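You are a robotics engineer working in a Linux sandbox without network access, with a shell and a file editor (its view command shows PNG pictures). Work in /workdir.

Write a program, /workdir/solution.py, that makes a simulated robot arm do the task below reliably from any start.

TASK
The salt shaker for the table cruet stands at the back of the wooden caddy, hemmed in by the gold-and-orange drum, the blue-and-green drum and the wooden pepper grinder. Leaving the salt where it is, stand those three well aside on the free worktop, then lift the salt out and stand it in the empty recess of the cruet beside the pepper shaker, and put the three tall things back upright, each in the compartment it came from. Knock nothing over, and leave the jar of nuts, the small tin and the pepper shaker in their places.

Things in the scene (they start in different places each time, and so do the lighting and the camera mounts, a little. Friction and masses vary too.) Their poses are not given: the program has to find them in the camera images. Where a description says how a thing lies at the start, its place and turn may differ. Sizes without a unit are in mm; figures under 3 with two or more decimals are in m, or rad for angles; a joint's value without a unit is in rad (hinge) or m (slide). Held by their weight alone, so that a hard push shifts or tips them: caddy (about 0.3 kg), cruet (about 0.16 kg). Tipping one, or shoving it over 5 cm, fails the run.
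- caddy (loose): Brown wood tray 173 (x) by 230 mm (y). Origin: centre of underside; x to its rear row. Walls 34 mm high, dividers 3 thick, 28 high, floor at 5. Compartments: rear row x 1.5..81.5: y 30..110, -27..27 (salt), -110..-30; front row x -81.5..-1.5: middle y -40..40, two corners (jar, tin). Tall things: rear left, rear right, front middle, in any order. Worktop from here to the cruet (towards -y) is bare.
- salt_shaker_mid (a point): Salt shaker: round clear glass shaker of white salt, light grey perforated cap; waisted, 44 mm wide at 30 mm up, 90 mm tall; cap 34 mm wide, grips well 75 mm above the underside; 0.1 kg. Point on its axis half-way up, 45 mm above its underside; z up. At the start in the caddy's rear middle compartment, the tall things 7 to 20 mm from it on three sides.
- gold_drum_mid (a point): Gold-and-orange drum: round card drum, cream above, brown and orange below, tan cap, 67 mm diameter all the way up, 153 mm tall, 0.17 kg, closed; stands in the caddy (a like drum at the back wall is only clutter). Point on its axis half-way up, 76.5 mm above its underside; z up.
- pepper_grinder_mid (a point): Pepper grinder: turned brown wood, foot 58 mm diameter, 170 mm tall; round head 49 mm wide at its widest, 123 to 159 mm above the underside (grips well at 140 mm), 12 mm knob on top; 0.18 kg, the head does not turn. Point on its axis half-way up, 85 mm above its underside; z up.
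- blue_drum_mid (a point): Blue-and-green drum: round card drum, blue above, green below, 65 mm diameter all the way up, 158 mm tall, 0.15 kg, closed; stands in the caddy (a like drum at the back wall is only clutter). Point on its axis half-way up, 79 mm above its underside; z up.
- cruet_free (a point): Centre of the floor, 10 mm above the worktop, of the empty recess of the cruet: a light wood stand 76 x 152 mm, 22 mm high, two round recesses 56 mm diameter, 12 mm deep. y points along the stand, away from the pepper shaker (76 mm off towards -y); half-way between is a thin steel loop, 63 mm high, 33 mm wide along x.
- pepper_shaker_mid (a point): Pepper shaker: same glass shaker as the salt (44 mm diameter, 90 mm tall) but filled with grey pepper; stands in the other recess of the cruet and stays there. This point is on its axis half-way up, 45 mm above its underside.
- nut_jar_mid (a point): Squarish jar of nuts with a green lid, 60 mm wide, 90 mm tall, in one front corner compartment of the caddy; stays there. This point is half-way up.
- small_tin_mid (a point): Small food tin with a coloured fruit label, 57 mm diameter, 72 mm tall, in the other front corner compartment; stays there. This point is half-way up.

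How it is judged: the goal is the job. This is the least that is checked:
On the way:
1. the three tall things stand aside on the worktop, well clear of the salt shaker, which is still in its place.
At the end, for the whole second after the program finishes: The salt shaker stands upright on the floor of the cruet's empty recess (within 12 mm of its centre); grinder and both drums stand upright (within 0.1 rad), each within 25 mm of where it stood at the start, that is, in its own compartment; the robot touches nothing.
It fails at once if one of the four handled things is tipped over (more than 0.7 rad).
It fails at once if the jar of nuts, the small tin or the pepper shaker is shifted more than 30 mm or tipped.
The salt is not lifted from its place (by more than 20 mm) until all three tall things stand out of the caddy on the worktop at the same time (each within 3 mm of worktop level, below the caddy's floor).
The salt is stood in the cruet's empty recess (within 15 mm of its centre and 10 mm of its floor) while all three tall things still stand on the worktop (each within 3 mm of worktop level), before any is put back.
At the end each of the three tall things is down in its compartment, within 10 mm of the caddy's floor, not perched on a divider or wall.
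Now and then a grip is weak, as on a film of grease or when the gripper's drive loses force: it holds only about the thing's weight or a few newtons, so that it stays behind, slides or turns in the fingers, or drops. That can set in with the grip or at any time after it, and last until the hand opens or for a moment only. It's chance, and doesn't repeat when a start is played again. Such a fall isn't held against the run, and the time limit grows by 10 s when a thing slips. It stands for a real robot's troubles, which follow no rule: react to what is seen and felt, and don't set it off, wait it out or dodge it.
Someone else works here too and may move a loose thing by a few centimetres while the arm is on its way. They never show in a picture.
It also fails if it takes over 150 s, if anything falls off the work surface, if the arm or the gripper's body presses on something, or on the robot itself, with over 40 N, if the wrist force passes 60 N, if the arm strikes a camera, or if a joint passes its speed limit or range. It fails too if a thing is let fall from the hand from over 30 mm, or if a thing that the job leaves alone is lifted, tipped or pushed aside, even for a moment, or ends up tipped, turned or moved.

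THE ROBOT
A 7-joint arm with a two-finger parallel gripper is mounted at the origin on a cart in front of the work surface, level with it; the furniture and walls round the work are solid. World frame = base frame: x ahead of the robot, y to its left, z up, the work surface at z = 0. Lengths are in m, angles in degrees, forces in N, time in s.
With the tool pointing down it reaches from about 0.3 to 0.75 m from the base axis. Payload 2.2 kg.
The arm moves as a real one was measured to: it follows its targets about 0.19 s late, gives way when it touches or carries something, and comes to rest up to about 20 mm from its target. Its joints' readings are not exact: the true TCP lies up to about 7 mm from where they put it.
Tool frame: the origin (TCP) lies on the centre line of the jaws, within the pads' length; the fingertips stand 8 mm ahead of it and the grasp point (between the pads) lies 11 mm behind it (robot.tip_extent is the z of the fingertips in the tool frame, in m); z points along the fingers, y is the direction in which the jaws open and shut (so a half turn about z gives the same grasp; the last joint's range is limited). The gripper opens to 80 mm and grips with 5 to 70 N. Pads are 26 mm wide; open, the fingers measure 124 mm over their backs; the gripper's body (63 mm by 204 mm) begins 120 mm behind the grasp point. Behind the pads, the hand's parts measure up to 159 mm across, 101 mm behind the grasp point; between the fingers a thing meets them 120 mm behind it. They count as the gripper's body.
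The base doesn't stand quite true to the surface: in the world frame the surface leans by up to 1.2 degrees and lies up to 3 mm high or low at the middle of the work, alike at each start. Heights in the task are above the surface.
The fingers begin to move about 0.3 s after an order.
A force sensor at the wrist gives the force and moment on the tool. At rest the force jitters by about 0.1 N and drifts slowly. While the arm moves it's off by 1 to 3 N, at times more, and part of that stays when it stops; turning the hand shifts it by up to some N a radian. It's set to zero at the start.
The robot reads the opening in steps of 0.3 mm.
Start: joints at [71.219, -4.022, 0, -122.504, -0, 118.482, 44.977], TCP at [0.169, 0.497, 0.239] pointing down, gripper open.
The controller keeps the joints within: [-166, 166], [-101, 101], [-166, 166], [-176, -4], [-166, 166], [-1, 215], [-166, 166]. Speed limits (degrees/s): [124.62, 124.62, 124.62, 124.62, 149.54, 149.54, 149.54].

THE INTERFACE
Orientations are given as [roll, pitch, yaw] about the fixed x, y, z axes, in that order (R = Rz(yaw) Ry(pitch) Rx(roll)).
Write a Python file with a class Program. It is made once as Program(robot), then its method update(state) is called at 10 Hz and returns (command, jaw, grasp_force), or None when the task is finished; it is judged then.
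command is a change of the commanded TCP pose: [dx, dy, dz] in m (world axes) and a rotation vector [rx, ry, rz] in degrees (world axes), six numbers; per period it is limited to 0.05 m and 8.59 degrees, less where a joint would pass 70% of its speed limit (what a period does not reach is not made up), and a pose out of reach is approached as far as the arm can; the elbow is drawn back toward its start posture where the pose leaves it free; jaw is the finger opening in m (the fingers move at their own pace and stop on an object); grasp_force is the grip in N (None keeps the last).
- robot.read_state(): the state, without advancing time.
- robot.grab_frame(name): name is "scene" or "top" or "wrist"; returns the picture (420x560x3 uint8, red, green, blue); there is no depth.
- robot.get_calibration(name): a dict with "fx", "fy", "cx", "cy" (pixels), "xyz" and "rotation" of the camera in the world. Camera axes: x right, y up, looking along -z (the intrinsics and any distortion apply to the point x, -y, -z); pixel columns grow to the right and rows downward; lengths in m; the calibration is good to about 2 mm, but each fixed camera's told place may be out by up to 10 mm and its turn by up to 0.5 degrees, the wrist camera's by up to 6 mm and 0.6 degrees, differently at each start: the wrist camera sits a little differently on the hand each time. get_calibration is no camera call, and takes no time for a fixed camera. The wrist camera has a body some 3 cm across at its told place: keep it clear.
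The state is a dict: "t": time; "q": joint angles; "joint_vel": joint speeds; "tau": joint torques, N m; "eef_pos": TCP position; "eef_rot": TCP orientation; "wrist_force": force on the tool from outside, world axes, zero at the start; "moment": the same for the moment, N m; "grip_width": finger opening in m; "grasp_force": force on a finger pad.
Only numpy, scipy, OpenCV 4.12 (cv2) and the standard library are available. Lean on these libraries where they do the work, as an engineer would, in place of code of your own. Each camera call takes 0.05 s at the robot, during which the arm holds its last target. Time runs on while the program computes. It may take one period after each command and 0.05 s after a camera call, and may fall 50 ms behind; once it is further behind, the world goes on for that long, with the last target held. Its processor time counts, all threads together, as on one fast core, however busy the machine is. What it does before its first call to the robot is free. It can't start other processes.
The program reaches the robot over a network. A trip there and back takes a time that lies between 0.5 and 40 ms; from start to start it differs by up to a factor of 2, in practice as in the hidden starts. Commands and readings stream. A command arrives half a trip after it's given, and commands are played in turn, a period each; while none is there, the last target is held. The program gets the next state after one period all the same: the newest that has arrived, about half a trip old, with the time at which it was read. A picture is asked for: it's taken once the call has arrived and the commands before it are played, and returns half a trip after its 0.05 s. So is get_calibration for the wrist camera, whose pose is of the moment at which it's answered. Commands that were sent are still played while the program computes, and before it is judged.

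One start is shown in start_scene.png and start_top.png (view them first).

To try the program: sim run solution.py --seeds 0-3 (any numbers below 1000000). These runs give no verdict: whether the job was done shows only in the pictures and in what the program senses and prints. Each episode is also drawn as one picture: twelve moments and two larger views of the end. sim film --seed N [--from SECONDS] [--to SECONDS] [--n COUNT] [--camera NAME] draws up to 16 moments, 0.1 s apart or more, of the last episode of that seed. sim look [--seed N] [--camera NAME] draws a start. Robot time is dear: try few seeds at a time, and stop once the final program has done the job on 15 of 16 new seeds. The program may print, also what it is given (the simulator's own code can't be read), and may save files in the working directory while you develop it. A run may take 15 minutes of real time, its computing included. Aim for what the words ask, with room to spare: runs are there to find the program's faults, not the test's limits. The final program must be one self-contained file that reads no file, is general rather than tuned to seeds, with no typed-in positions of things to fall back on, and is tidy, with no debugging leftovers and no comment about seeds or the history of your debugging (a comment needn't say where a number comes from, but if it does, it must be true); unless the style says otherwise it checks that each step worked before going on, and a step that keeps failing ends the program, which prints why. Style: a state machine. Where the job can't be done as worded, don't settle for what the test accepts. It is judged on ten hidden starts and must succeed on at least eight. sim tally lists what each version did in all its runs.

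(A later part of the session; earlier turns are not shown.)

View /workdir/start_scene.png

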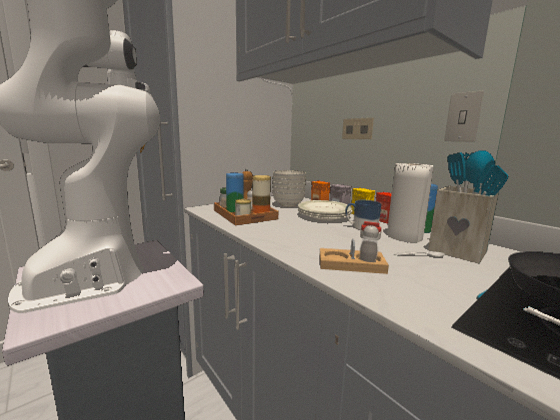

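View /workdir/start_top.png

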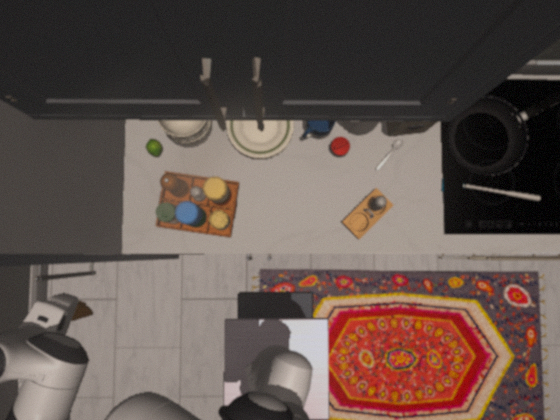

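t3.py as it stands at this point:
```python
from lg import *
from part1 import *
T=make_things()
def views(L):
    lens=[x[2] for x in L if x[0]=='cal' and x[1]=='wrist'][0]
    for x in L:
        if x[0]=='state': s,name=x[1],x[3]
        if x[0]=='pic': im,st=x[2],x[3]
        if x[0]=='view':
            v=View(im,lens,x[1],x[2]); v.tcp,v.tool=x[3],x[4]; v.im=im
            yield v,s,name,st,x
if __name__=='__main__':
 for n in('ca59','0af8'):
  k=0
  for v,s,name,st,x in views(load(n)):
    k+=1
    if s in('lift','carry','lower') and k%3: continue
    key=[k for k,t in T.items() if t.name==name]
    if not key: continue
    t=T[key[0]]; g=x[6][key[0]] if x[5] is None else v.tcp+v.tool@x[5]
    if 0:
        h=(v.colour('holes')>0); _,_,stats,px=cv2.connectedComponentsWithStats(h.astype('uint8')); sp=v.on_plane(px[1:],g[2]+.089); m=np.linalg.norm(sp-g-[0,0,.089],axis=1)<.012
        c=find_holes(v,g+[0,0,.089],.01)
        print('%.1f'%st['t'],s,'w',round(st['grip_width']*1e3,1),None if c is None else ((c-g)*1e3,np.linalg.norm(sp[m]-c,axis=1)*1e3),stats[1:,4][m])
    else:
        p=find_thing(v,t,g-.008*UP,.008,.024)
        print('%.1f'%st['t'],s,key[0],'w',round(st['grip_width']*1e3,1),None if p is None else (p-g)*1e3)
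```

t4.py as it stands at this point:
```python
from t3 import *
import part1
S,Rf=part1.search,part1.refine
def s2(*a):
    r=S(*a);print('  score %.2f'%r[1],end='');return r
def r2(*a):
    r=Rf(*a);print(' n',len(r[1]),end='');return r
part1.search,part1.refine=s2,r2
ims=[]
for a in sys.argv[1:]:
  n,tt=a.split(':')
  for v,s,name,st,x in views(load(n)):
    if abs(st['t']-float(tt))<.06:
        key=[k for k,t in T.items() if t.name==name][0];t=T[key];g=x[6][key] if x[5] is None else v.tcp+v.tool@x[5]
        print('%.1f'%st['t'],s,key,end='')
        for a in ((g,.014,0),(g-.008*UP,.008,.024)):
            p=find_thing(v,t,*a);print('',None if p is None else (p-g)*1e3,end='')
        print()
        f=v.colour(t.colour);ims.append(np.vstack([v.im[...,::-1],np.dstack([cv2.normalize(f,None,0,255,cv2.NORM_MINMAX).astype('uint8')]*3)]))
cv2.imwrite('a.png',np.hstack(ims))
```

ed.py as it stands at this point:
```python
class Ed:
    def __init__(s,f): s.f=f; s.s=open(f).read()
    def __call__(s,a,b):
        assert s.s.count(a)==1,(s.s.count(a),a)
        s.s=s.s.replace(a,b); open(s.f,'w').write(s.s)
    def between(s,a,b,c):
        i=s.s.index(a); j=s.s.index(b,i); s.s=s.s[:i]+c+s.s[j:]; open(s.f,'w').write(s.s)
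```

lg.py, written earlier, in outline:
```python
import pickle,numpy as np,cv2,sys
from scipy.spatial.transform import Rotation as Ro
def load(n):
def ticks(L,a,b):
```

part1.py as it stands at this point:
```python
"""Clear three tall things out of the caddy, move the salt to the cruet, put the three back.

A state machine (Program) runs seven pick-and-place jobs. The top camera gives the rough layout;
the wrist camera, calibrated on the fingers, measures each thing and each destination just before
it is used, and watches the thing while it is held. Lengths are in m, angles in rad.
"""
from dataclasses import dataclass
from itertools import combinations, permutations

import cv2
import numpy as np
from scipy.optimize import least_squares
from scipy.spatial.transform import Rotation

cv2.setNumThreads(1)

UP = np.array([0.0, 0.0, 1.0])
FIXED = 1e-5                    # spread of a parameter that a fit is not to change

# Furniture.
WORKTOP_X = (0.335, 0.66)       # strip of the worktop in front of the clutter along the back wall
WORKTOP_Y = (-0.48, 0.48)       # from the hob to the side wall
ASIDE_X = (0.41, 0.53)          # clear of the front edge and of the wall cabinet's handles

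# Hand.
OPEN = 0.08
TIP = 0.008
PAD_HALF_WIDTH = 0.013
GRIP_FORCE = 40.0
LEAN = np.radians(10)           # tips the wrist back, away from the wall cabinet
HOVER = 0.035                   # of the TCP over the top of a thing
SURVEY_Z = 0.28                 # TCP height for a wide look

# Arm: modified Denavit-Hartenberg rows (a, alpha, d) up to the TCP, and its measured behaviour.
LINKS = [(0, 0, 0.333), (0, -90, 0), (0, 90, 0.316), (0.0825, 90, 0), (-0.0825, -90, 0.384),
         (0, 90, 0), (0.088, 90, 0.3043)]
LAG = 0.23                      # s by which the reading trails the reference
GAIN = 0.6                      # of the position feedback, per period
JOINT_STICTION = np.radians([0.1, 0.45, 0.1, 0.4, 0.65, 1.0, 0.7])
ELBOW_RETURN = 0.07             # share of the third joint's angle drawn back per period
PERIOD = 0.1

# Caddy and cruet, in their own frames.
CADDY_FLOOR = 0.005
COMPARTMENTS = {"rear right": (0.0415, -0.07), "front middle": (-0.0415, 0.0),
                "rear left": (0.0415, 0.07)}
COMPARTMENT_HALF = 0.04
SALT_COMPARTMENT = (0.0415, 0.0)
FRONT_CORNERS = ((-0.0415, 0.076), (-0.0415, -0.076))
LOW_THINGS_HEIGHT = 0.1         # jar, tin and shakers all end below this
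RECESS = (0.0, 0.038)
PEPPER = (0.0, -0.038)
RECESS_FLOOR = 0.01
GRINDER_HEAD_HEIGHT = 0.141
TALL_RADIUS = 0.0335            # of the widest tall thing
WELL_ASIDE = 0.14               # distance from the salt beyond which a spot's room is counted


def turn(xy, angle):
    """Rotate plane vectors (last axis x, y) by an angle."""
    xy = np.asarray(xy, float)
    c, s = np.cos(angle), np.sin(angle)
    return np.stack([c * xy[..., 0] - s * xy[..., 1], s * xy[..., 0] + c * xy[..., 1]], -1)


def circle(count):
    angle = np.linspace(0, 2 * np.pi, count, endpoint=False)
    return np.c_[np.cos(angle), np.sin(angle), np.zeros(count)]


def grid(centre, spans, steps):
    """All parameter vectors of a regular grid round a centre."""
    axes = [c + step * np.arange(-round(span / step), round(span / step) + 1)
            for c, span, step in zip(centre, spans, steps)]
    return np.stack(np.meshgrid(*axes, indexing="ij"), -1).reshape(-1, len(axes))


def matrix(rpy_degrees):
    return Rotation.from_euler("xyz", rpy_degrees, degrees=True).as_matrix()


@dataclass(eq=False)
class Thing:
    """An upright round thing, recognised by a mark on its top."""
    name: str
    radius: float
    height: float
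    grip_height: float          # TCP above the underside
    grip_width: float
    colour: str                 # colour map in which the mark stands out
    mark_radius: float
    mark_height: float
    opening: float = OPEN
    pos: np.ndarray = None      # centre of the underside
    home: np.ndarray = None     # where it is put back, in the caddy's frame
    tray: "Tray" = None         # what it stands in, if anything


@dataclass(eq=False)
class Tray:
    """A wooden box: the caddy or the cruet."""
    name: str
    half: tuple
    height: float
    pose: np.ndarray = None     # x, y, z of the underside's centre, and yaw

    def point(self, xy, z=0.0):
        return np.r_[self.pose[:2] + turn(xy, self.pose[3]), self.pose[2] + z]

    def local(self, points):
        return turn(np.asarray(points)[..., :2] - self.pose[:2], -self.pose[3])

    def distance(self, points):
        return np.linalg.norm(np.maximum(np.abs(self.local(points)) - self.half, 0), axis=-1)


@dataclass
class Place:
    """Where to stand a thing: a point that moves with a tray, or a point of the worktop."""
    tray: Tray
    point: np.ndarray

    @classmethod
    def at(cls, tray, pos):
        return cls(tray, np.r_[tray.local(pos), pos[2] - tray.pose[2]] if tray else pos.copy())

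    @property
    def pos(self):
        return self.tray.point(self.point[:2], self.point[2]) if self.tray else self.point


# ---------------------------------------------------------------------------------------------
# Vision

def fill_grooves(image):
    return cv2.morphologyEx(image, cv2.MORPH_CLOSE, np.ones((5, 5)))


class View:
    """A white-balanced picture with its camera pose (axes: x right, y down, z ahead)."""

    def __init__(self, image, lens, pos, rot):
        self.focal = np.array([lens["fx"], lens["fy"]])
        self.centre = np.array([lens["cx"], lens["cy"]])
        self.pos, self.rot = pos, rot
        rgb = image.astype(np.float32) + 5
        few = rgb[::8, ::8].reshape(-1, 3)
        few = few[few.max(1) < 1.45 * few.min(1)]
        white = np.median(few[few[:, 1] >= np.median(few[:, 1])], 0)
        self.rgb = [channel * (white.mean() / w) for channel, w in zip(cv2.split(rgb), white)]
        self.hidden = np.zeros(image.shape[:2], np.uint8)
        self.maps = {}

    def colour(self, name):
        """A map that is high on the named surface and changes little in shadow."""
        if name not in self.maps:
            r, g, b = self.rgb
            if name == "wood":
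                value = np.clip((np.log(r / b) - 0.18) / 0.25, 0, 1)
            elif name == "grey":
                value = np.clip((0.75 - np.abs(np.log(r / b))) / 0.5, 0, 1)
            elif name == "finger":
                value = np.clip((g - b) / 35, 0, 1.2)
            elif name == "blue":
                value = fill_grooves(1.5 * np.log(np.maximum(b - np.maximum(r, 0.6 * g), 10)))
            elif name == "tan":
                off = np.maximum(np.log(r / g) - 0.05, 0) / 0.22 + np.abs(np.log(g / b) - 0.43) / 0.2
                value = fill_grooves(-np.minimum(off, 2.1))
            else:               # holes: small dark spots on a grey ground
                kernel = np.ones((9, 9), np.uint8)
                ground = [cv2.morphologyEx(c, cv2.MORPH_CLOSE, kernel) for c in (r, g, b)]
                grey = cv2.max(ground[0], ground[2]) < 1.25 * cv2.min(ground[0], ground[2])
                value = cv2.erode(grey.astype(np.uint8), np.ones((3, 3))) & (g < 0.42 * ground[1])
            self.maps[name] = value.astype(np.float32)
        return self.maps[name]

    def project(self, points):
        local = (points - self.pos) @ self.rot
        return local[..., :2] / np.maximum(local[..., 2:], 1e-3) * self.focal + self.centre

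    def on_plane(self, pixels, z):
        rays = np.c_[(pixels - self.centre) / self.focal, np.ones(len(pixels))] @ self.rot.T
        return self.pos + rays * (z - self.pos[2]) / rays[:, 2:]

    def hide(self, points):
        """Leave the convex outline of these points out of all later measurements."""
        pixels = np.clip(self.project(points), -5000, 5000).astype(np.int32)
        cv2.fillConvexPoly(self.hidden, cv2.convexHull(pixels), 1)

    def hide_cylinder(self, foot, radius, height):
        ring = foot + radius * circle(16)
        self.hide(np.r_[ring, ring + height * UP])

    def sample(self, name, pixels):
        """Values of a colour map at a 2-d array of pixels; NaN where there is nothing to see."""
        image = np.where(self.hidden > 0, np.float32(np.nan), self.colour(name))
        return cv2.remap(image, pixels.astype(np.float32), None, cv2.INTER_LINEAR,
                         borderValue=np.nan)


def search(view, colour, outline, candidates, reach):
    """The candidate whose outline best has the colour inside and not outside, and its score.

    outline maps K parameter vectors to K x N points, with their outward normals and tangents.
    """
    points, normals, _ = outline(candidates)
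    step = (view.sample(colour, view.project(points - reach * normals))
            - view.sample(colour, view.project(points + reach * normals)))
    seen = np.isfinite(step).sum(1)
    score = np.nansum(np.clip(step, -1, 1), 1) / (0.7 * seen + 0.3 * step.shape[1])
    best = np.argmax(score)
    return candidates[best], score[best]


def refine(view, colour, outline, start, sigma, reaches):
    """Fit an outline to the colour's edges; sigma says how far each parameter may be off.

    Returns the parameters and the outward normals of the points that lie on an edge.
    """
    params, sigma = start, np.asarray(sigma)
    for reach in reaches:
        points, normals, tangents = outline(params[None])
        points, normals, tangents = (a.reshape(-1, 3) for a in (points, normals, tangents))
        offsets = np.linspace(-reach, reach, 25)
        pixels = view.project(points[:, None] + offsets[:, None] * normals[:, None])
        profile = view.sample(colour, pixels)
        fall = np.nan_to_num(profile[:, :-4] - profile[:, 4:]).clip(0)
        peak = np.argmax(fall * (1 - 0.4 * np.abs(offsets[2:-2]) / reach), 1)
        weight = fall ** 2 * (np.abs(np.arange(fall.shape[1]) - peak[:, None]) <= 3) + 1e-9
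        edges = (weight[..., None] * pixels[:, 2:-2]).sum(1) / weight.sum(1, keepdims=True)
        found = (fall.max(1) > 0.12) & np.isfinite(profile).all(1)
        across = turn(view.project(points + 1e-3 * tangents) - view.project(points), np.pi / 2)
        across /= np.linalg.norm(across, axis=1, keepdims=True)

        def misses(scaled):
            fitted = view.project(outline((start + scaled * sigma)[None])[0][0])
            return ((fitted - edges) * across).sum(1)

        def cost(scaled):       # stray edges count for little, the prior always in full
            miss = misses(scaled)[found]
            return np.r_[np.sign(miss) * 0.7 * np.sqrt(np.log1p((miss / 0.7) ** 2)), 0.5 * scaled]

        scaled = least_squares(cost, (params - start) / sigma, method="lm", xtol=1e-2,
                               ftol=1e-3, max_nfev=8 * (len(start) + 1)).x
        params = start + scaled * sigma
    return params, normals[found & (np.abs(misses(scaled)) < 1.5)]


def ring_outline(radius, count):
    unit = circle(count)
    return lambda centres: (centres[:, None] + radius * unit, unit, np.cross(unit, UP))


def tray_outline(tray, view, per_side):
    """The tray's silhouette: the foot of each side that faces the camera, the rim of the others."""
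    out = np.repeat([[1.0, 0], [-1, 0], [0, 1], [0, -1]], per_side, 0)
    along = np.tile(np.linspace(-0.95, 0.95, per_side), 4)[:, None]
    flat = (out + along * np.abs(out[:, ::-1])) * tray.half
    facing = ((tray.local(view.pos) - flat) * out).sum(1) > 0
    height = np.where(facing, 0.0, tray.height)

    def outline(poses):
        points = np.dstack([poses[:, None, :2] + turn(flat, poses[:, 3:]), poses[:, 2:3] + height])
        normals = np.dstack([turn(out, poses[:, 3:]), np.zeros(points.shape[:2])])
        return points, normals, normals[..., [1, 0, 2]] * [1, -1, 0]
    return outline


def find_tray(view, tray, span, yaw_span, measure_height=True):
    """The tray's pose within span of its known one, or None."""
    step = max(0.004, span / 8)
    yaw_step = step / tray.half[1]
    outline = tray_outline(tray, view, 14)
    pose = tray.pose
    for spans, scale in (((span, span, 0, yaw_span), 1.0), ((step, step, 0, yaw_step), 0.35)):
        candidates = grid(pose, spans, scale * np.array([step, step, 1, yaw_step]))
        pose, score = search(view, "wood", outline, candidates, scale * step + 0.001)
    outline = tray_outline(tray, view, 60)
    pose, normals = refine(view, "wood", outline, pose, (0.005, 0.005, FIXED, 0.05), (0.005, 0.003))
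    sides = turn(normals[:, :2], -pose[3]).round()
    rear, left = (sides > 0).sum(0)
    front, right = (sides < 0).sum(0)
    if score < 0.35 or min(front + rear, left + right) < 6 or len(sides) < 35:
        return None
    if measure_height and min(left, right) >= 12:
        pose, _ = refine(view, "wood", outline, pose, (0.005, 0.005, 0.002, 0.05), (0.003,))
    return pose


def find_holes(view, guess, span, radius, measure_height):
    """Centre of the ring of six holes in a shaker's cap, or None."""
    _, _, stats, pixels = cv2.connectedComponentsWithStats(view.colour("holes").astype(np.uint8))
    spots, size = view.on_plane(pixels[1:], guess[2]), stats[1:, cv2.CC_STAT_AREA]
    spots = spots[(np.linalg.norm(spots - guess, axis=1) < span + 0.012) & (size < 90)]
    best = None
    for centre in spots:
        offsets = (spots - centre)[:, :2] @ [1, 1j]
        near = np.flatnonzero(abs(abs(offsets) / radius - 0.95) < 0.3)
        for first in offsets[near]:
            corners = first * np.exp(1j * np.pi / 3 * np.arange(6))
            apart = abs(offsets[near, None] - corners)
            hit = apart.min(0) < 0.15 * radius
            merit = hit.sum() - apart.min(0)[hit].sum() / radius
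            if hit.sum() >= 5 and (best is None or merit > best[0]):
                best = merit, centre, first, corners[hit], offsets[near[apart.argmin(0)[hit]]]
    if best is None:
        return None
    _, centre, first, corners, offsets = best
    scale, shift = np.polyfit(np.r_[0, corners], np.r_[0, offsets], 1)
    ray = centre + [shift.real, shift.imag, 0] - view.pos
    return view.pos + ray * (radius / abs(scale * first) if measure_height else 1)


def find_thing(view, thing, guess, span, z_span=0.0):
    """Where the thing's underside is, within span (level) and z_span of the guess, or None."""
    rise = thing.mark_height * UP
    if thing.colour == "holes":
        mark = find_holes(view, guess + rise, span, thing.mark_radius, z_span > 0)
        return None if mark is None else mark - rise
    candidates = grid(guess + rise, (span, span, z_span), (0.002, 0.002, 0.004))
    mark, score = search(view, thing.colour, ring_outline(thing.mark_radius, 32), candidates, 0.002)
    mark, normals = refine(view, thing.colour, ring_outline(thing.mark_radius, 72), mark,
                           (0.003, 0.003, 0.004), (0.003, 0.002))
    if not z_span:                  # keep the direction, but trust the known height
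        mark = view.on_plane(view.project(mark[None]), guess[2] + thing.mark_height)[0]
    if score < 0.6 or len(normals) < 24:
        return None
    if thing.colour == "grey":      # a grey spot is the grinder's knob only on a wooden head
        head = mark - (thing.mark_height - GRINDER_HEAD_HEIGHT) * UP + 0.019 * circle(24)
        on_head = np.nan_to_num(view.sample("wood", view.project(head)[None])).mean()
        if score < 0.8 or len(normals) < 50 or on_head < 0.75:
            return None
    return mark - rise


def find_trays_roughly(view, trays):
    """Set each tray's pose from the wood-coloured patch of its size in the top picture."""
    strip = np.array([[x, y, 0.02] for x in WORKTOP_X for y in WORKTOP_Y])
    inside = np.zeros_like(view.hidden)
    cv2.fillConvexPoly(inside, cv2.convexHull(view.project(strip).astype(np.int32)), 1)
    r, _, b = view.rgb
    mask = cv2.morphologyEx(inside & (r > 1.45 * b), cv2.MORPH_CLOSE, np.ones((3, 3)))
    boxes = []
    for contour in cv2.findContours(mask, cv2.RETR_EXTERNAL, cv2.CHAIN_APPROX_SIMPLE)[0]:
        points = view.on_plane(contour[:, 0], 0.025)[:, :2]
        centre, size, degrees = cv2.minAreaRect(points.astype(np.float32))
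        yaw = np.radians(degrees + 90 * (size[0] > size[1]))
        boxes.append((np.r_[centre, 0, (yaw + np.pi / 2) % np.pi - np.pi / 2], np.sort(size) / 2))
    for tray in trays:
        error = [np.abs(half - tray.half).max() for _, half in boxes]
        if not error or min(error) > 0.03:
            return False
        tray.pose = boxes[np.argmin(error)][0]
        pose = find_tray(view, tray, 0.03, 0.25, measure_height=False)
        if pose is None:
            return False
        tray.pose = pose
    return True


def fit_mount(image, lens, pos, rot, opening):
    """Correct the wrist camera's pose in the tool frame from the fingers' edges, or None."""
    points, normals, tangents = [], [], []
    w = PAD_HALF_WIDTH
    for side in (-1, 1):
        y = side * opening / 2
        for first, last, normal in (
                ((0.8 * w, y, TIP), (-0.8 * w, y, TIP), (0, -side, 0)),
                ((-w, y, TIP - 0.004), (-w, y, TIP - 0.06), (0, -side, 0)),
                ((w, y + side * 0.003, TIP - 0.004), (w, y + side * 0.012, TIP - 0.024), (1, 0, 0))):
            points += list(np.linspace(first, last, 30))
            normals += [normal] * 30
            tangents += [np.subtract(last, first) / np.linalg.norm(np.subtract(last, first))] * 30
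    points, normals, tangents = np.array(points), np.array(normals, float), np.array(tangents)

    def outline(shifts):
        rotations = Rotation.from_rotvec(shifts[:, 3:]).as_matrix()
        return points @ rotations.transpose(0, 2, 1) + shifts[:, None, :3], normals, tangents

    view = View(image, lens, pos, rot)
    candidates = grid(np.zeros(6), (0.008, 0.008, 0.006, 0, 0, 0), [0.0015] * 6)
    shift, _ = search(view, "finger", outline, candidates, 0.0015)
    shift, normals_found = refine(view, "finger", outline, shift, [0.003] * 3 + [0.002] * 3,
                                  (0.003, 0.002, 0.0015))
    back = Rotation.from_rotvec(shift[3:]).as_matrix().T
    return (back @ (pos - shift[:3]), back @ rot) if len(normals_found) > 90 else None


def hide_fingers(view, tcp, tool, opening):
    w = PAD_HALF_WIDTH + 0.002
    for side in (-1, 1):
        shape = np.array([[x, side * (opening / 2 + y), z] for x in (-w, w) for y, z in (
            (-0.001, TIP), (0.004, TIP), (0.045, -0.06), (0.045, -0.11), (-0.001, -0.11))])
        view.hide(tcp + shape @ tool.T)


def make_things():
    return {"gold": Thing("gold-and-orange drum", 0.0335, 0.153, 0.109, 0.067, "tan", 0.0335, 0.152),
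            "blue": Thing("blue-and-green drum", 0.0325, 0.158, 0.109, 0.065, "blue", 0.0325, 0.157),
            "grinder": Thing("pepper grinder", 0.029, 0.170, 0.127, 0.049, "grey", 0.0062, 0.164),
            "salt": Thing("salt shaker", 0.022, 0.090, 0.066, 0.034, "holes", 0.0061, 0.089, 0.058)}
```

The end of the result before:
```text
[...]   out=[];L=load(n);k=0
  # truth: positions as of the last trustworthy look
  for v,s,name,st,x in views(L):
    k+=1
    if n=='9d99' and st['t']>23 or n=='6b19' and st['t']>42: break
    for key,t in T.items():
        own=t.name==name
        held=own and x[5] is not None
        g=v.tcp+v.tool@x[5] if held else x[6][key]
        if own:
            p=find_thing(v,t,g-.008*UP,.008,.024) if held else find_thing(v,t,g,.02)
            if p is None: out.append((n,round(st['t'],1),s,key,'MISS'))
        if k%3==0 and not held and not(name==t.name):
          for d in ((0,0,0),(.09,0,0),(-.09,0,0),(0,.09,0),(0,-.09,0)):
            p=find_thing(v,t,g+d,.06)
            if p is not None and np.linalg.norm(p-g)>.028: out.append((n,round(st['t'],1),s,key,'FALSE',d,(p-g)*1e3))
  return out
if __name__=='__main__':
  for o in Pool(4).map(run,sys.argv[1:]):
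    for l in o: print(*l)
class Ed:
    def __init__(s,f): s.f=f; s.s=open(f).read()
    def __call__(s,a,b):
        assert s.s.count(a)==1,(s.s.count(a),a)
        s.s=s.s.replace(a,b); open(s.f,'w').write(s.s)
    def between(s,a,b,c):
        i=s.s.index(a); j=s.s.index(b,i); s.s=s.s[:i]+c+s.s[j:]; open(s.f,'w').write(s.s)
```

```bash
cd /workdir && export OMP_NUM_THREADS=1; python3 -c "
from t3 import *
for n in ('f5a7','ad5c'):
  print(n,[(round(st['t'],1),s) for v,s,name,st,x in views(load(n))][:40])
"; python3 t4.py f5a7:5.2 f5a7:5.1 ad5c:14.3 ad5c:14.4
```

```text
f5a7 [(3.7, 'measure'), (5.2, 'reach'), (6.8, 'search'), (8.1, 'reach'), (9.7, 'search'), (11.0, 'reach'), (12.5, 'search'), (13.9, 'reach'), (15.5, 'search'), (16.8, 'reach'), (18.4, 'search'), (19.7, 'reach'), (21.3, 'search'), (22.5, 'reach')]
ad5c [(3.1, 'measure'), (4.7, 'reach'), (6.6, 'grasp'), (7.5, 'grasp'), (7.8, 'lift'), (8.2, 'lift'), (8.6, 'lift'), (8.9, 'lift'), (9.3, 'carry'), (9.7, 'carry'), (10.0, 'carry'), (10.6, 'lower'), (11.0, 'lower'), (11.3, 'lower'), (11.7, 'lower'), (12.5, 'lower'), (14.3, 'verify'), (15.9, 'search'), (16.5, 'search'), (16.9, 'search'), (17.5, 'search'), (18.0, 'search')]
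5.2 reach gold  score 0.61 n 55 [-1.8  0.2  0. ]  score 0.64 n 55 [-1.9  0.3 -0.5]
14.3 verify grinder  score 0.67 n 72 None  score 0.69 n 72 None
```

View /workdir/a.png

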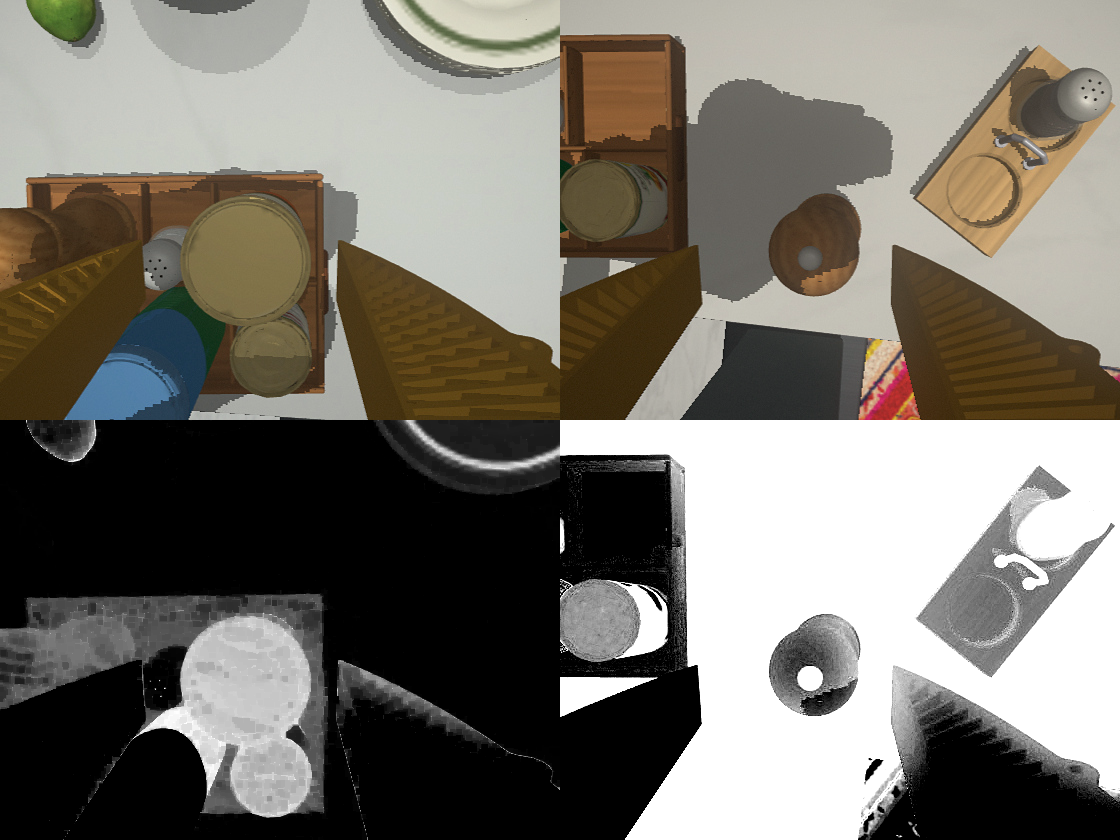

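```bash
cd /workdir && export OMP_NUM_THREADS=1; cat > t12.py <<'E'
from t3 import *
from multiprocessing import Pool
def ch(v,P):
    px=v.project(P)[None].astype('float32'); r,g,b=[cv2.remap(c,px,None,1,borderValue=np.nan)[0] for c in v.rgb]
    return np.nanmedian(np.log(r/g)),np.nanmedian(np.log(g/b)),np.nanmedian(g)
def run(n):
  A={k:[] for k in('tan','caddy','knob','head')}
  for v,s,name,st,x in views(load(n)):
    if n=='9d99' and st['t']>23 or n=='6b19' and st['t']>42: break
    for key in('gold','grinder'):
        t=T[key]
        if t.name!=name or s=='search': continue
        g=v.tcp+v.tool@x[5] if x[5] is not None else x[6][key]
        if key=='gold':
            A['tan'].append(ch(v,g+.152*UP+.02*circle(30)))
            if s=='reach': c=Tray('c',(0,0),0,x[7]); A['caddy'].append(ch(v,np.array([c.point((.075,y),.02) for y in np.linspace(-.1,.1,40)])))
        else:
            A['knob'].append(ch(v,g+.168*UP+.002*circle(10))); A['head'].append(ch(v,g+.157*UP+.010*circle(30)))
  return n+' '+' | '.join(k+' '+' '.join('%.2f..%.2f'%tuple(np.nanpercentile(np.array(a)[:,i],(5,95))) for i in (0,1)) for k,a in A.items() if a)
if __name__=='__main__':
  for o in Pool(4).map(run,sys.argv[1:]): print(o)
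E
python3 t12.py 98a1 d9e7 9251 ce7c 9d99 c863 734a 6b19 c748 d758 6869 d160 f5a7 ad5c 2>/dev/null
```

```text
98a1 tan 0.11..0.12 0.37..0.40 | caddy 0.37..0.37 0.47..0.47 | knob -0.00..0.01 -0.01..0.01 | head 0.32..0.34 0.47..0.49
d9e7 tan 0.07..0.14 0.46..0.47 | caddy 0.42..0.43 0.51..0.55 | knob 0.03..0.06 0.06..0.08 | head 0.38..0.39 0.54..0.58
9251 tan 0.19..0.20 0.43..0.44 | caddy 0.44..0.44 0.56..0.56 | knob 0.04..0.05 0.05..0.07 | head 0.39..0.41 0.56..0.58
ce7c tan 0.00..0.06 0.43..0.44 | caddy 0.37..0.39 0.54..0.65 | knob -0.00..0.02 0.01..0.03 | head 0.17..0.40 0.26..0.62
9d99 tan 0.11..0.13 0.39..0.41 | caddy 0.39..0.39 0.49..0.49 | knob -0.00..0.01 -0.00..0.01 | head 0.36..0.37 0.53..0.56
c863 tan 0.20..0.22 0.40..0.43 | caddy 0.49..0.49 0.51..0.51 | knob 0.03..0.11 0.01..0.05 | head 0.42..0.47 0.55..0.58
734a tan -0.02..0.04 0.40..0.41 | caddy 0.28..0.28 0.29..0.29 | knob -0.02..0.01 -0.02..0.01 | head 0.34..0.37 0.49..0.53
6b19 tan 0.12..0.13 0.39..0.40 | caddy 0.40..0.40 0.45..0.45 | knob -0.00..0.01 -0.00..0.03 | head 0.34..0.36 0.50..0.53
c748 tan 0.11..0.13 0.39..0.42 | caddy 0.40..0.41 0.49..0.52 | knob -0.00..0.01 -0.00..0.01 | head 0.36..0.37 0.53..0.56
d758 tan 0.12..0.13 0.39..0.40 | caddy 0.38..0.41 0.45..0.49 | knob -0.00..0.01 -0.00..0.03 | head 0.34..0.36 0.49..0.53
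6869 tan 0.07..0.13 0.40..0.41 | caddy 0.37..0.38 0.49..0.49 | knob -0.01..0.00 0.00..0.02 | head 0.35..0.36 0.53..0.55
d160 tan 0.07..0.13 0.40..0.41 | caddy 0.40..0.40 0.48..0.49 | knob -0.01..0.01 -0.01..0.02 | head 0.33..0.37 0.52..0.56
f5a7 tan 0.12..0.13 0.38..0.39 | caddy 0.31..0.33 0.30..0.35
ad5c knob 0.01..0.01 -0.01..-0.00 | head 0.31..0.33 0.40..0.49
```

```bash
cd /workdir && export OMP_NUM_THREADS=1; cp part1.py part1.bak; python3 - <<'E'
from ed import Ed
r=Ed('part1.py')
r('value = np.clip((0.75 - np.abs(np.log(r / b))) / 0.5, 0, 1)','value = np.clip((0.62 - np.abs(np.log(r / b))) / 0.4, 0, 1)')
r.between('                off = np.maximum(np.log(r / g) - 0.05','            else:               # holes','''                redness = np.log(r / g)
                off = (np.maximum(redness - 0.08, -0.05 - redness).clip(0) / 0.18
                       + np.abs(np.log(g / b) - 0.42) / 0.2)
                value = fill_grooves(-np.minimum(off, 2.1))
''')
E
cat > t13.py <<'E'
from t3 import *
import part1
from multiprocessing import Pool
S,Rf=part1.search,part1.refine
last={}
def s2(*a):
    r=S(*a);last['s']=r[1];return r
def r2(*a):
    r=Rf(*a);last['n']=len(r[1]);last['m']=r[0];return r
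part1.search,part1.refine=s2,r2
def head(v,t):
    h=last['m']-(t.mark_height-GRINDER_HEAD_HEIGHT)*UP+.019*circle(24)
    return np.nan_to_num(v.sample("wood", v.project(h)[None])).mean()
def run(n):
  out=[];k=0
  for v,s,name,st,x in views(load(n)):
    k+=1
    if n=='9d99' and st['t']>23 or n=='6b19' and st['t']>42: break
    for key in('gold','blue','grinder'):
        t=T[key];own=t.name==name;held=own and x[5] is not None
        g=v.tcp+v.tool@x[5] if held else x[6][key]
        if own and (k%2 or not held):
            find_thing(v,t,g-.008*UP,.008,.024) if held else find_thing(v,t,g,.02)
            out.append((key,1,n,round(st['t'],1),s,last['s'],last['n'],head(v,t)))
        if (k%4==0 or s in('search','verify')) and not held:
          for d in ((.09,0,0),(-.09,0,0),(0,.09,0),(0,-.09,0),(0,-.18,0)):
            find_thing(v,t,g+d,.06)
            p=v.on_plane(v.project(last['m'][None]),g[2]+t.mark_height)[0]
            if np.linalg.norm((p-g)[:2])>.028: out.append((key,0,n,round(st['t'],1),s,last['s'],last['n'],head(v,t)))
  return out
if __name__=='__main__':
  O=sum(Pool(4).map(run,sys.argv[1:]),[])
  for key in('gold','blue','grinder'):
    for tr in(1,0):
        o=[l for l in O if l[0]==key and l[1]==tr and (tr or l[6]>=24 and(key!='grinder' or l[7]>.6))]
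        o.sort(key=lambda l:l[5]*(1 if tr else -1)); print(key,tr,len(o))
        for l in o[:7]: print('   ',*l[2:5],'%.2f %d %.2f'%l[5:])
        if tr: print('   min n',sorted(l[6] for l in o)[:5],'min head',np.round(sorted(l[7] for l in o)[:3],2).tolist())
E
time python3 t13.py 98a1 d9e7 9251 ce7c 9d99 c863 734a 6b19 c748 d758 6869 d160 f5a7 ad5c 2>/dev/null
```

```text
gold 1 287
    c863 107.0 lower 0.74 44 0.85
    c863 108.0 lower 0.78 49 0.82
    c863 8.0 lift 0.81 38 0.85
    c748 17.4 reach 0.82 61 0.90
    734a 97.1 verify 0.82 63 0.79
    c863 4.4 reach 0.82 63 0.85
    c863 7.2 grasp 0.82 38 0.86
   min n [38, 38, 38, 41, 42] min head [0.699999988079071, 0.7099999785423279, 0.75]
gold 0 28
    d9e7 48.8 carry 0.47 27 1.00
    c863 97.8 reach 0.44 24 0.68
    d9e7 62.5 carry 0.40 24 0.72
    9251 59.5 carry 0.38 24 1.00
    ad5c 14.3 verify 0.37 24 0.71
    d758 36.6 lower 0.37 25 1.00
    ad5c 18.0 search 0.36 27 0.58
blue 1 269
    d758 32.4 grasp 0.85 51 0.00
    c863 76.8 carry 0.85 57 0.00
    c863 78.0 carry 0.88 57 0.00
    c863 73.1 grasp 0.89 56 0.00
    6869 7.2 grasp 0.89 46 0.00
    6869 9.8 carry 0.90 47 0.00
    c863 35.1 carry 0.90 50 0.00
   min n [46, 46, 46, 46, 46] min head [0.0, 0.0, 0.0]
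blue 0 3
    c748 94.1 carry 0.48 26 0.00
    c748 8.9 lift 0.44 25 0.00
    d758 48.4 lift 0.23 24 0.00
grinder 1 297
    ce7c 94.2 reach 0.26 11 0.21
    ce7c 93.3 reach 0.26 11 0.22
    ce7c 95.4 reach 0.36 18 0.43
    ad5c 16.9 search 0.84 72 0.96
    ad5c 15.9 search 0.86 72 0.97
    ad5c 16.5 search 0.86 72 0.97
    ad5c 17.5 search 0.86 72 0.98
   min n [11, 11, 18, 72, 72] min head [0.20999999344348907, 0.2199999988079071, 0.4300000071525574]
grinder 0 151
    6869 31.5 grasp 0.75 25 0.92
    734a 32.3 grasp 0.71 26 0.92
    d758 94.0 carry 0.71 43 0.82
    d758 99.0 verify 0.67 31 0.64
    d758 99.0 verify 0.67 31 0.64
    f5a7 6.8 search 0.67 35 0.62
    f5a7 8.1 reach 0.66 25 0.71

real	0m56.196s
user	2m41.150s
sys	0m33.581s
```

```bash
cd /workdir && export OMP_NUM_THREADS=1; sed -i "s/^        if tr: print/        if not tr: [print('   byn',*l[2:5],'%.2f %d %.2f'%l[5:]) for l in sorted(o,key=lambda l:-l[6])[:5]]\n&/" t13.py; python3 t13.py 98a1 d9e7 9251 ce7c 9d99 c863 734a 6b19 c748 d758 6869 d160 f5a7 ad5c 2>/dev/null | grep -E "byn|^[gb]"; python3 -c "
from lg import *
sheet(load('ce7c'),92.5,96,1,3)"
```

View /workdir/a.png

```text
gold 1 287
gold 0 28
   byn 734a 62.6 lift 0.26 39 0.88
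   byn ce7c 84.4 carry 0.24 37 0.32
   byn ad5c 16.5 search 0.35 36 0.61
   byn ad5c 15.9 search 0.29 35 0.59
   byn c748 10.3 carry 0.20 34 0.82
blue 1 269
blue 0 3
   byn c748 94.1 carry 0.48 26 0.00
   byn c748 8.9 lift 0.44 25 0.00
   byn d758 48.4 lift 0.23 24 0.00
grinder 1 297
grinder 0 151
   byn c748 51.8 carry 0.54 52 0.62
   byn c863 58.9 carry 0.58 51 0.62
   byn f5a7 19.7 reach 0.57 47 0.65
   byn d758 10.8 carry 0.56 47 0.79
   byn ad5c 16.5 search 0.51 47 0.83
```

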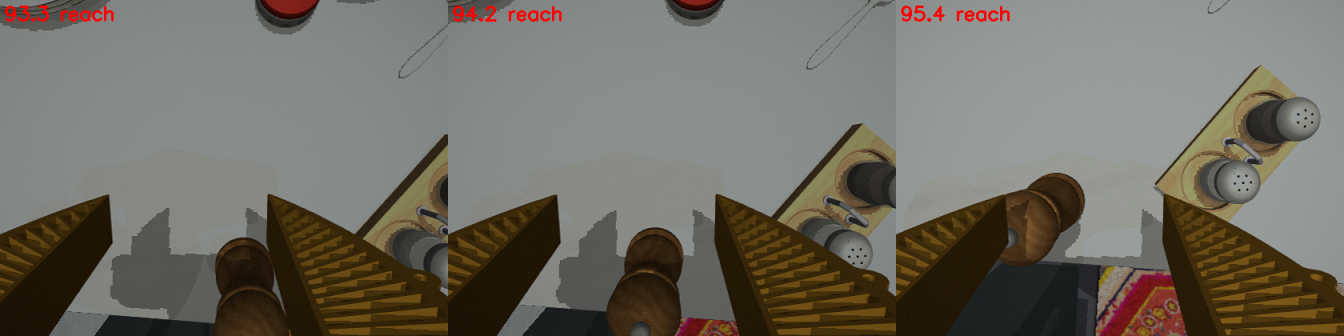

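```bash
cd /workdir && python3 - <<'E'
from ed import Ed
r=Ed('part1.py')
r('if score < 0.8 or len(normals) < 50 or on_head < 0.75:','if score < 0.68 or len(normals) < 56 or on_head < 0.75:')
E
for p in 0 1; do (cat part1.py part2.py tail.py; echo "PLAN=$p"; cat inj.py) > inj$p.py; done; sim run inj0.py --seeds 13 ; sim run inj1.py --seeds 14
```

```text
seed 13: ran (37.43 s, 2.32 s of it while the program computed)
  peaks (forces smoothed over 0.04 s; joint_speed as a share of its limit): {'wrist_N': 8.56, 'joint_speed': 0.35}
  printed:
    /workdir/logs/226727_0d68.pkl
     survey@0.0 measure@1.7
    7.1 INJECT stay behind
    7.8 s: gold-and-orange drum: the grip is weak
    down -0.6 2 lateral [3.7 1.8]
    verify [ 3.6  2.7 -0.6]
    10.6 s: gold-and-orange drum: not yet in its place
    down 4.0 2 lateral [ 2.4 -0.2]
    verify [ 3.2 -2.2  4. ]
     next_job@3.0 reach@3.0 grasp@4.8 lift@7.1 slipping@7.7 lower@7.8 release@8.8 verify@10.3 reach@10.6 grasp@11.6 lift@13.9 carry@15.6 lower@18.0 release@20.2 verify@21.6
    30.2 INJECT drop on worktop
    30.8 s: blue-and-green drum: the grip is weak
    32.4 s: blue-and-green drum: it slipped out of the fingers
    33.9 s: blue-and-green drum: not found standing upright
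    34.6 s: blue-and-green drum: not found standing upright
    35.0 s: blue-and-green drum: not found standing upright
    35.4 s: blue-and-green drum: not found standing upright
    35.7 s: blue-and-green drum: not found standing upright
     next_job@22.0 reach@22.0 grasp@24.2 lift@26.7 carry@28.4 slipping@30.6 lower@30.8 lost@31.3 search@32.4 search@33.9 search@34.6 search@35.0 search@35.4 give_up@35.7
    gave up: blue-and-green drum: not found standing upright
seed 13 drawn, picture: /workdir/pics/film_32_13.png
1 run
seed 14: ran (109.28 s, 1.59 s of it while the program computed)
  peaks (forces smoothed over 0.04 s; joint_speed as a share of its limit): {'wrist_N': 6.74, 'joint_speed': 0.57}
  printed:
    /workdir/logs/226818_3d22.pkl
     survey@0.0 measure@1.7
    10.1 INJECT weak
    10.4 s: pepper grinder: the grip is weak
    down 2.5 2 lateral [2.9 0.1]
    verify [1.8 0.4 2.5]
     next_job@3.1 reach@3.1 grasp@5.0 lift@7.5 carry@9.2 slipping@10.3 lower@10.4 release@12.5 verify@14.0
    down 0.3 2 lateral [ 1.3 -0.1]
    verify [ 0.5 -0.5  0.3]
     next_job@14.4 reach@14.4 grasp@16.2 lift@18.6 carry@20.9 lower@23.0 release@25.9 verify@27.4
    32.7 INJECT drop in caddy
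    33.3 s: gold-and-orange drum: the grip is weak
    down -1.5 1 lateral [ 0.3 -1.3]
    verify [ 3.3  4.3 -1.5]
    35.3 s: gold-and-orange drum: not yet in its place
    down -2.7 2 lateral [1.2 0.5]
    verify [ 1.1 -0.4 -2.7]
     next_job@27.7 reach@27.7 grasp@29.8 lift@32.2 slipping@33.2 lower@33.3 release@33.7 verify@35.0 reach@35.3 grasp@35.9 lift@39.0 carry@40.6 lower@42.5 release@45.0 verify@46.3
    59.6 INJECT salt drop
    60.2 s: salt shaker: the grip is weak
    down 4.0 2 lateral [ 1.4 -4.1]
    verify [ 2.  -3.8  4. ]
     next_job@46.6 reach@46.6 grasp@49.5 lift@51.7 carry@54.3 lower@57.9 slipping@60.1 lower@60.2 release@60.7 verify@62.5
    down -2.2 2 lateral [ 3.2 -1.8]
    verify [ 1.4 -0.4 -2.2]
     next_job@62.8 reach@62.8 grasp@64.6 lift@67.3 carry@69.2 lower@72.3 release@74.8 verify@76.2
    86.6 INJECT caddy late
    87.1 s: blue-and-green drum: the caddy has moved
    down 1.9 2 lateral [ 2.5 -1.5]
    verify [ 2.3 -1.   1.9]
     next_job@76.5 reach@76.5 grasp@78.4 lift@80.9 carry@83.3 lower@86.6 back_off@87.1 carry@87.1 lower@89.4 release@92.7 verify@94.1
    down 1.8 2 lateral [ 3.1 -2.5]
    verify [ 1.6 -1.7  1.8]
     next_job@94.4 reach@94.4 grasp@96.2 lift@98.6 carry@100.3 lower@103.1 release@105.5 verify@107.0
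     next_job@107.4
    finished
seed 14 drawn, picture: /workdir/pics/film_33_14.png
1 run
```

```bash
cd /workdir && export OMP_NUM_THREADS=1; python3 lg.py 0d68 30 32.5; python3 -c "
from lg import *
sheet(load('0d68'),29.5,34,1,4,scale=.6)"
```

View /workdir/a.png

```text
30.02 carry   [527.1 -23.2 227.1] [-24.4  51.7   3. ] [0.4 0.3 0. ] b [-1.6  0.7  5.9] F [ 0.9  2.8 -0.8] w 62.1 40
30.18 carry   [529.9 -31.9 227.1] [-17.2  31.2   3.3] [ 0.5  0.2 -0. ] b [-1.1  0.9  5.7] F [ 1.2  0.6 -1.3] w 62.1 40
30.28 carry   [530.9 -35.  227.1] [-13.9  22.2   2.8] [ 0.5  0.2 -0.1] b [-0.6  1.   5.4] F [ 1.2  1.4 -1.9] w 62.1 40
      held [0.4 0.8 0.1]
30.38 carry   [530.9 -35.  227.1] [-10.3  13.1   2.1] [ 0.4  0.3 -0. ] b [-0.   1.2  5.2] F [ 1.6  1.4 -1.9] w 62.1 40
30.55 carry   [530.9 -35.  227.1] [-5.9  2.8  0.9] [0.3 0.4 0. ] b [1.2 1.5 5.1] F [ 1.3  0.8 -2. ] w 62.1 40
30.65 slipping [530.9 -35.  227.1] [-4.7  1.2  0.3] [0.2 0.4 0.1] b [2.1 1.6 5.1] F [ 1.1  1.4 -1.5] w 64.4 1
30.75 lower   [530.9 -35.  221.1] [-3.2  1.4  7.2] [0.2 0.3 0.1] b [2.4 1.  4.5] F [ 1.1  1.1 -0.1] w 73.1 0
30.85 lower   [530.9 -35.  209.1] [-1.8  2.3 20.9] [0.2 0.1 0.2] b [ 2.3 -0.   3.7] F [ 1.2  1.5 -0.1] w 79.2 0
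      held None
      held None
30.95 lower   [530.9 -35.  193.1] [-1.2  2.8 36.4] [0.2 0.1 0.2] b [ 2.6 -0.8  3.6] F [1.  1.7 0.6] w 75.0 0
31.18 lower   [530.9 -35.  177.1] [-1.4  1.4 34. ] [0.1 0.5 0.1] b [ 3.2 -0.4  3.6] F [ 1.1  1.5 -0.7] w 52.8 0
31.28 lost    [530.2 -34.  203.8] [0. 0. 0.] [0.  0.5 0.1] b [ 3.1 -0.5  3.6] F [1.4 1.4 0.6] w 42.8 0
31.38 lost    [530.2 -34.  203.8] [  1.2   0.1 -10.3] [0.1 0.2 0.1] b [ 2.4 -1.1  3.8] F [1.7 2.  0.5] w 32.5 0
31.48 lost    [530.2 -34.  203.8] [  0.   -0.2 -17.4] [-0.   0.5  0.1] b [ 3.2 -1.4  1.4] F [ 0.5  1.8 -3.2] w 22.5 0
31.58 lost    [530.2 -34.  203.8] [  3.1  -0.3 -10.8] [-0.  -0.   0.1] b [ 1.5 -1.   3.9] F [ 1.7  1.7 -0.7] w 12.6 0
31.68 lost    [530.2 -34.  203.8] [ 5.3 -0.6 -2.9] [ 0.  -0.6  0.1] b [-0.9 -0.6  4.4] F [1.3 1.5 0.6] w 15.8 0
31.78 lost    [530.2 -34.  203.8] [ 5.4 -1.1  0.9] [ 0.1 -0.9 -0. ] b [-1.9 -0.2  4.2] F [ 1.3  1.6 -0.2] w 25.1 0
31.88 lost    [530.2 -34.  203.8] [ 3.8 -1.1  2.2] [ 0.1 -0.7  0. ] b [-1.7 -0.1  2.1] F [ 0.8  1.3 -0. ] w 35.1 0
31.98 lost    [530.2 -34.  203.8] [ 1.9 -0.7  2.2] [ 0.1 -0.4  0. ] b [-1.6 -0.1  2. ] F [ 1.2  1.5 -0.1] w 45.1 0
32.08 lost    [530.2 -34.  203.8] [ 1.  -0.2  1.8] [ 0.  -0.2  0.1] b [-2.1 -0.2  2.3] F [ 1.2  1.5 -0.2] w 55.1 0
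32.18 lost    [530.2 -34.  203.8] [0.9 0.2 1.8] [-0.  -0.2  0.2] b [-2.4 -0.3  1.7] F [ 1.4  1.7 -0. ] w 65.0 0
32.28 lost    [530.2 -34.  203.8] [0.7 0.3 1.8] [-0.1 -0.1  0.2] b [-2.4 -0.4  0.8] F [1.4 1.7 0. ] w 75.0 0
32.38 search  [530.2 -34.  208. ] [ 0.3  0.1 -2.6] [-0.1 -0.1  0.2] b [-2.2 -0.3  0.7] F [ 1.4  1.7 -0. ] w 79.5 0
32.48 search  [530.2 -34.  218.9] [ -0.   -0.2 -13.5] [-0.1 -0.   0.1] b [-2.2 -0.2  0.6] F [ 1.4  1.7 -0.2] w 79.9 0
```

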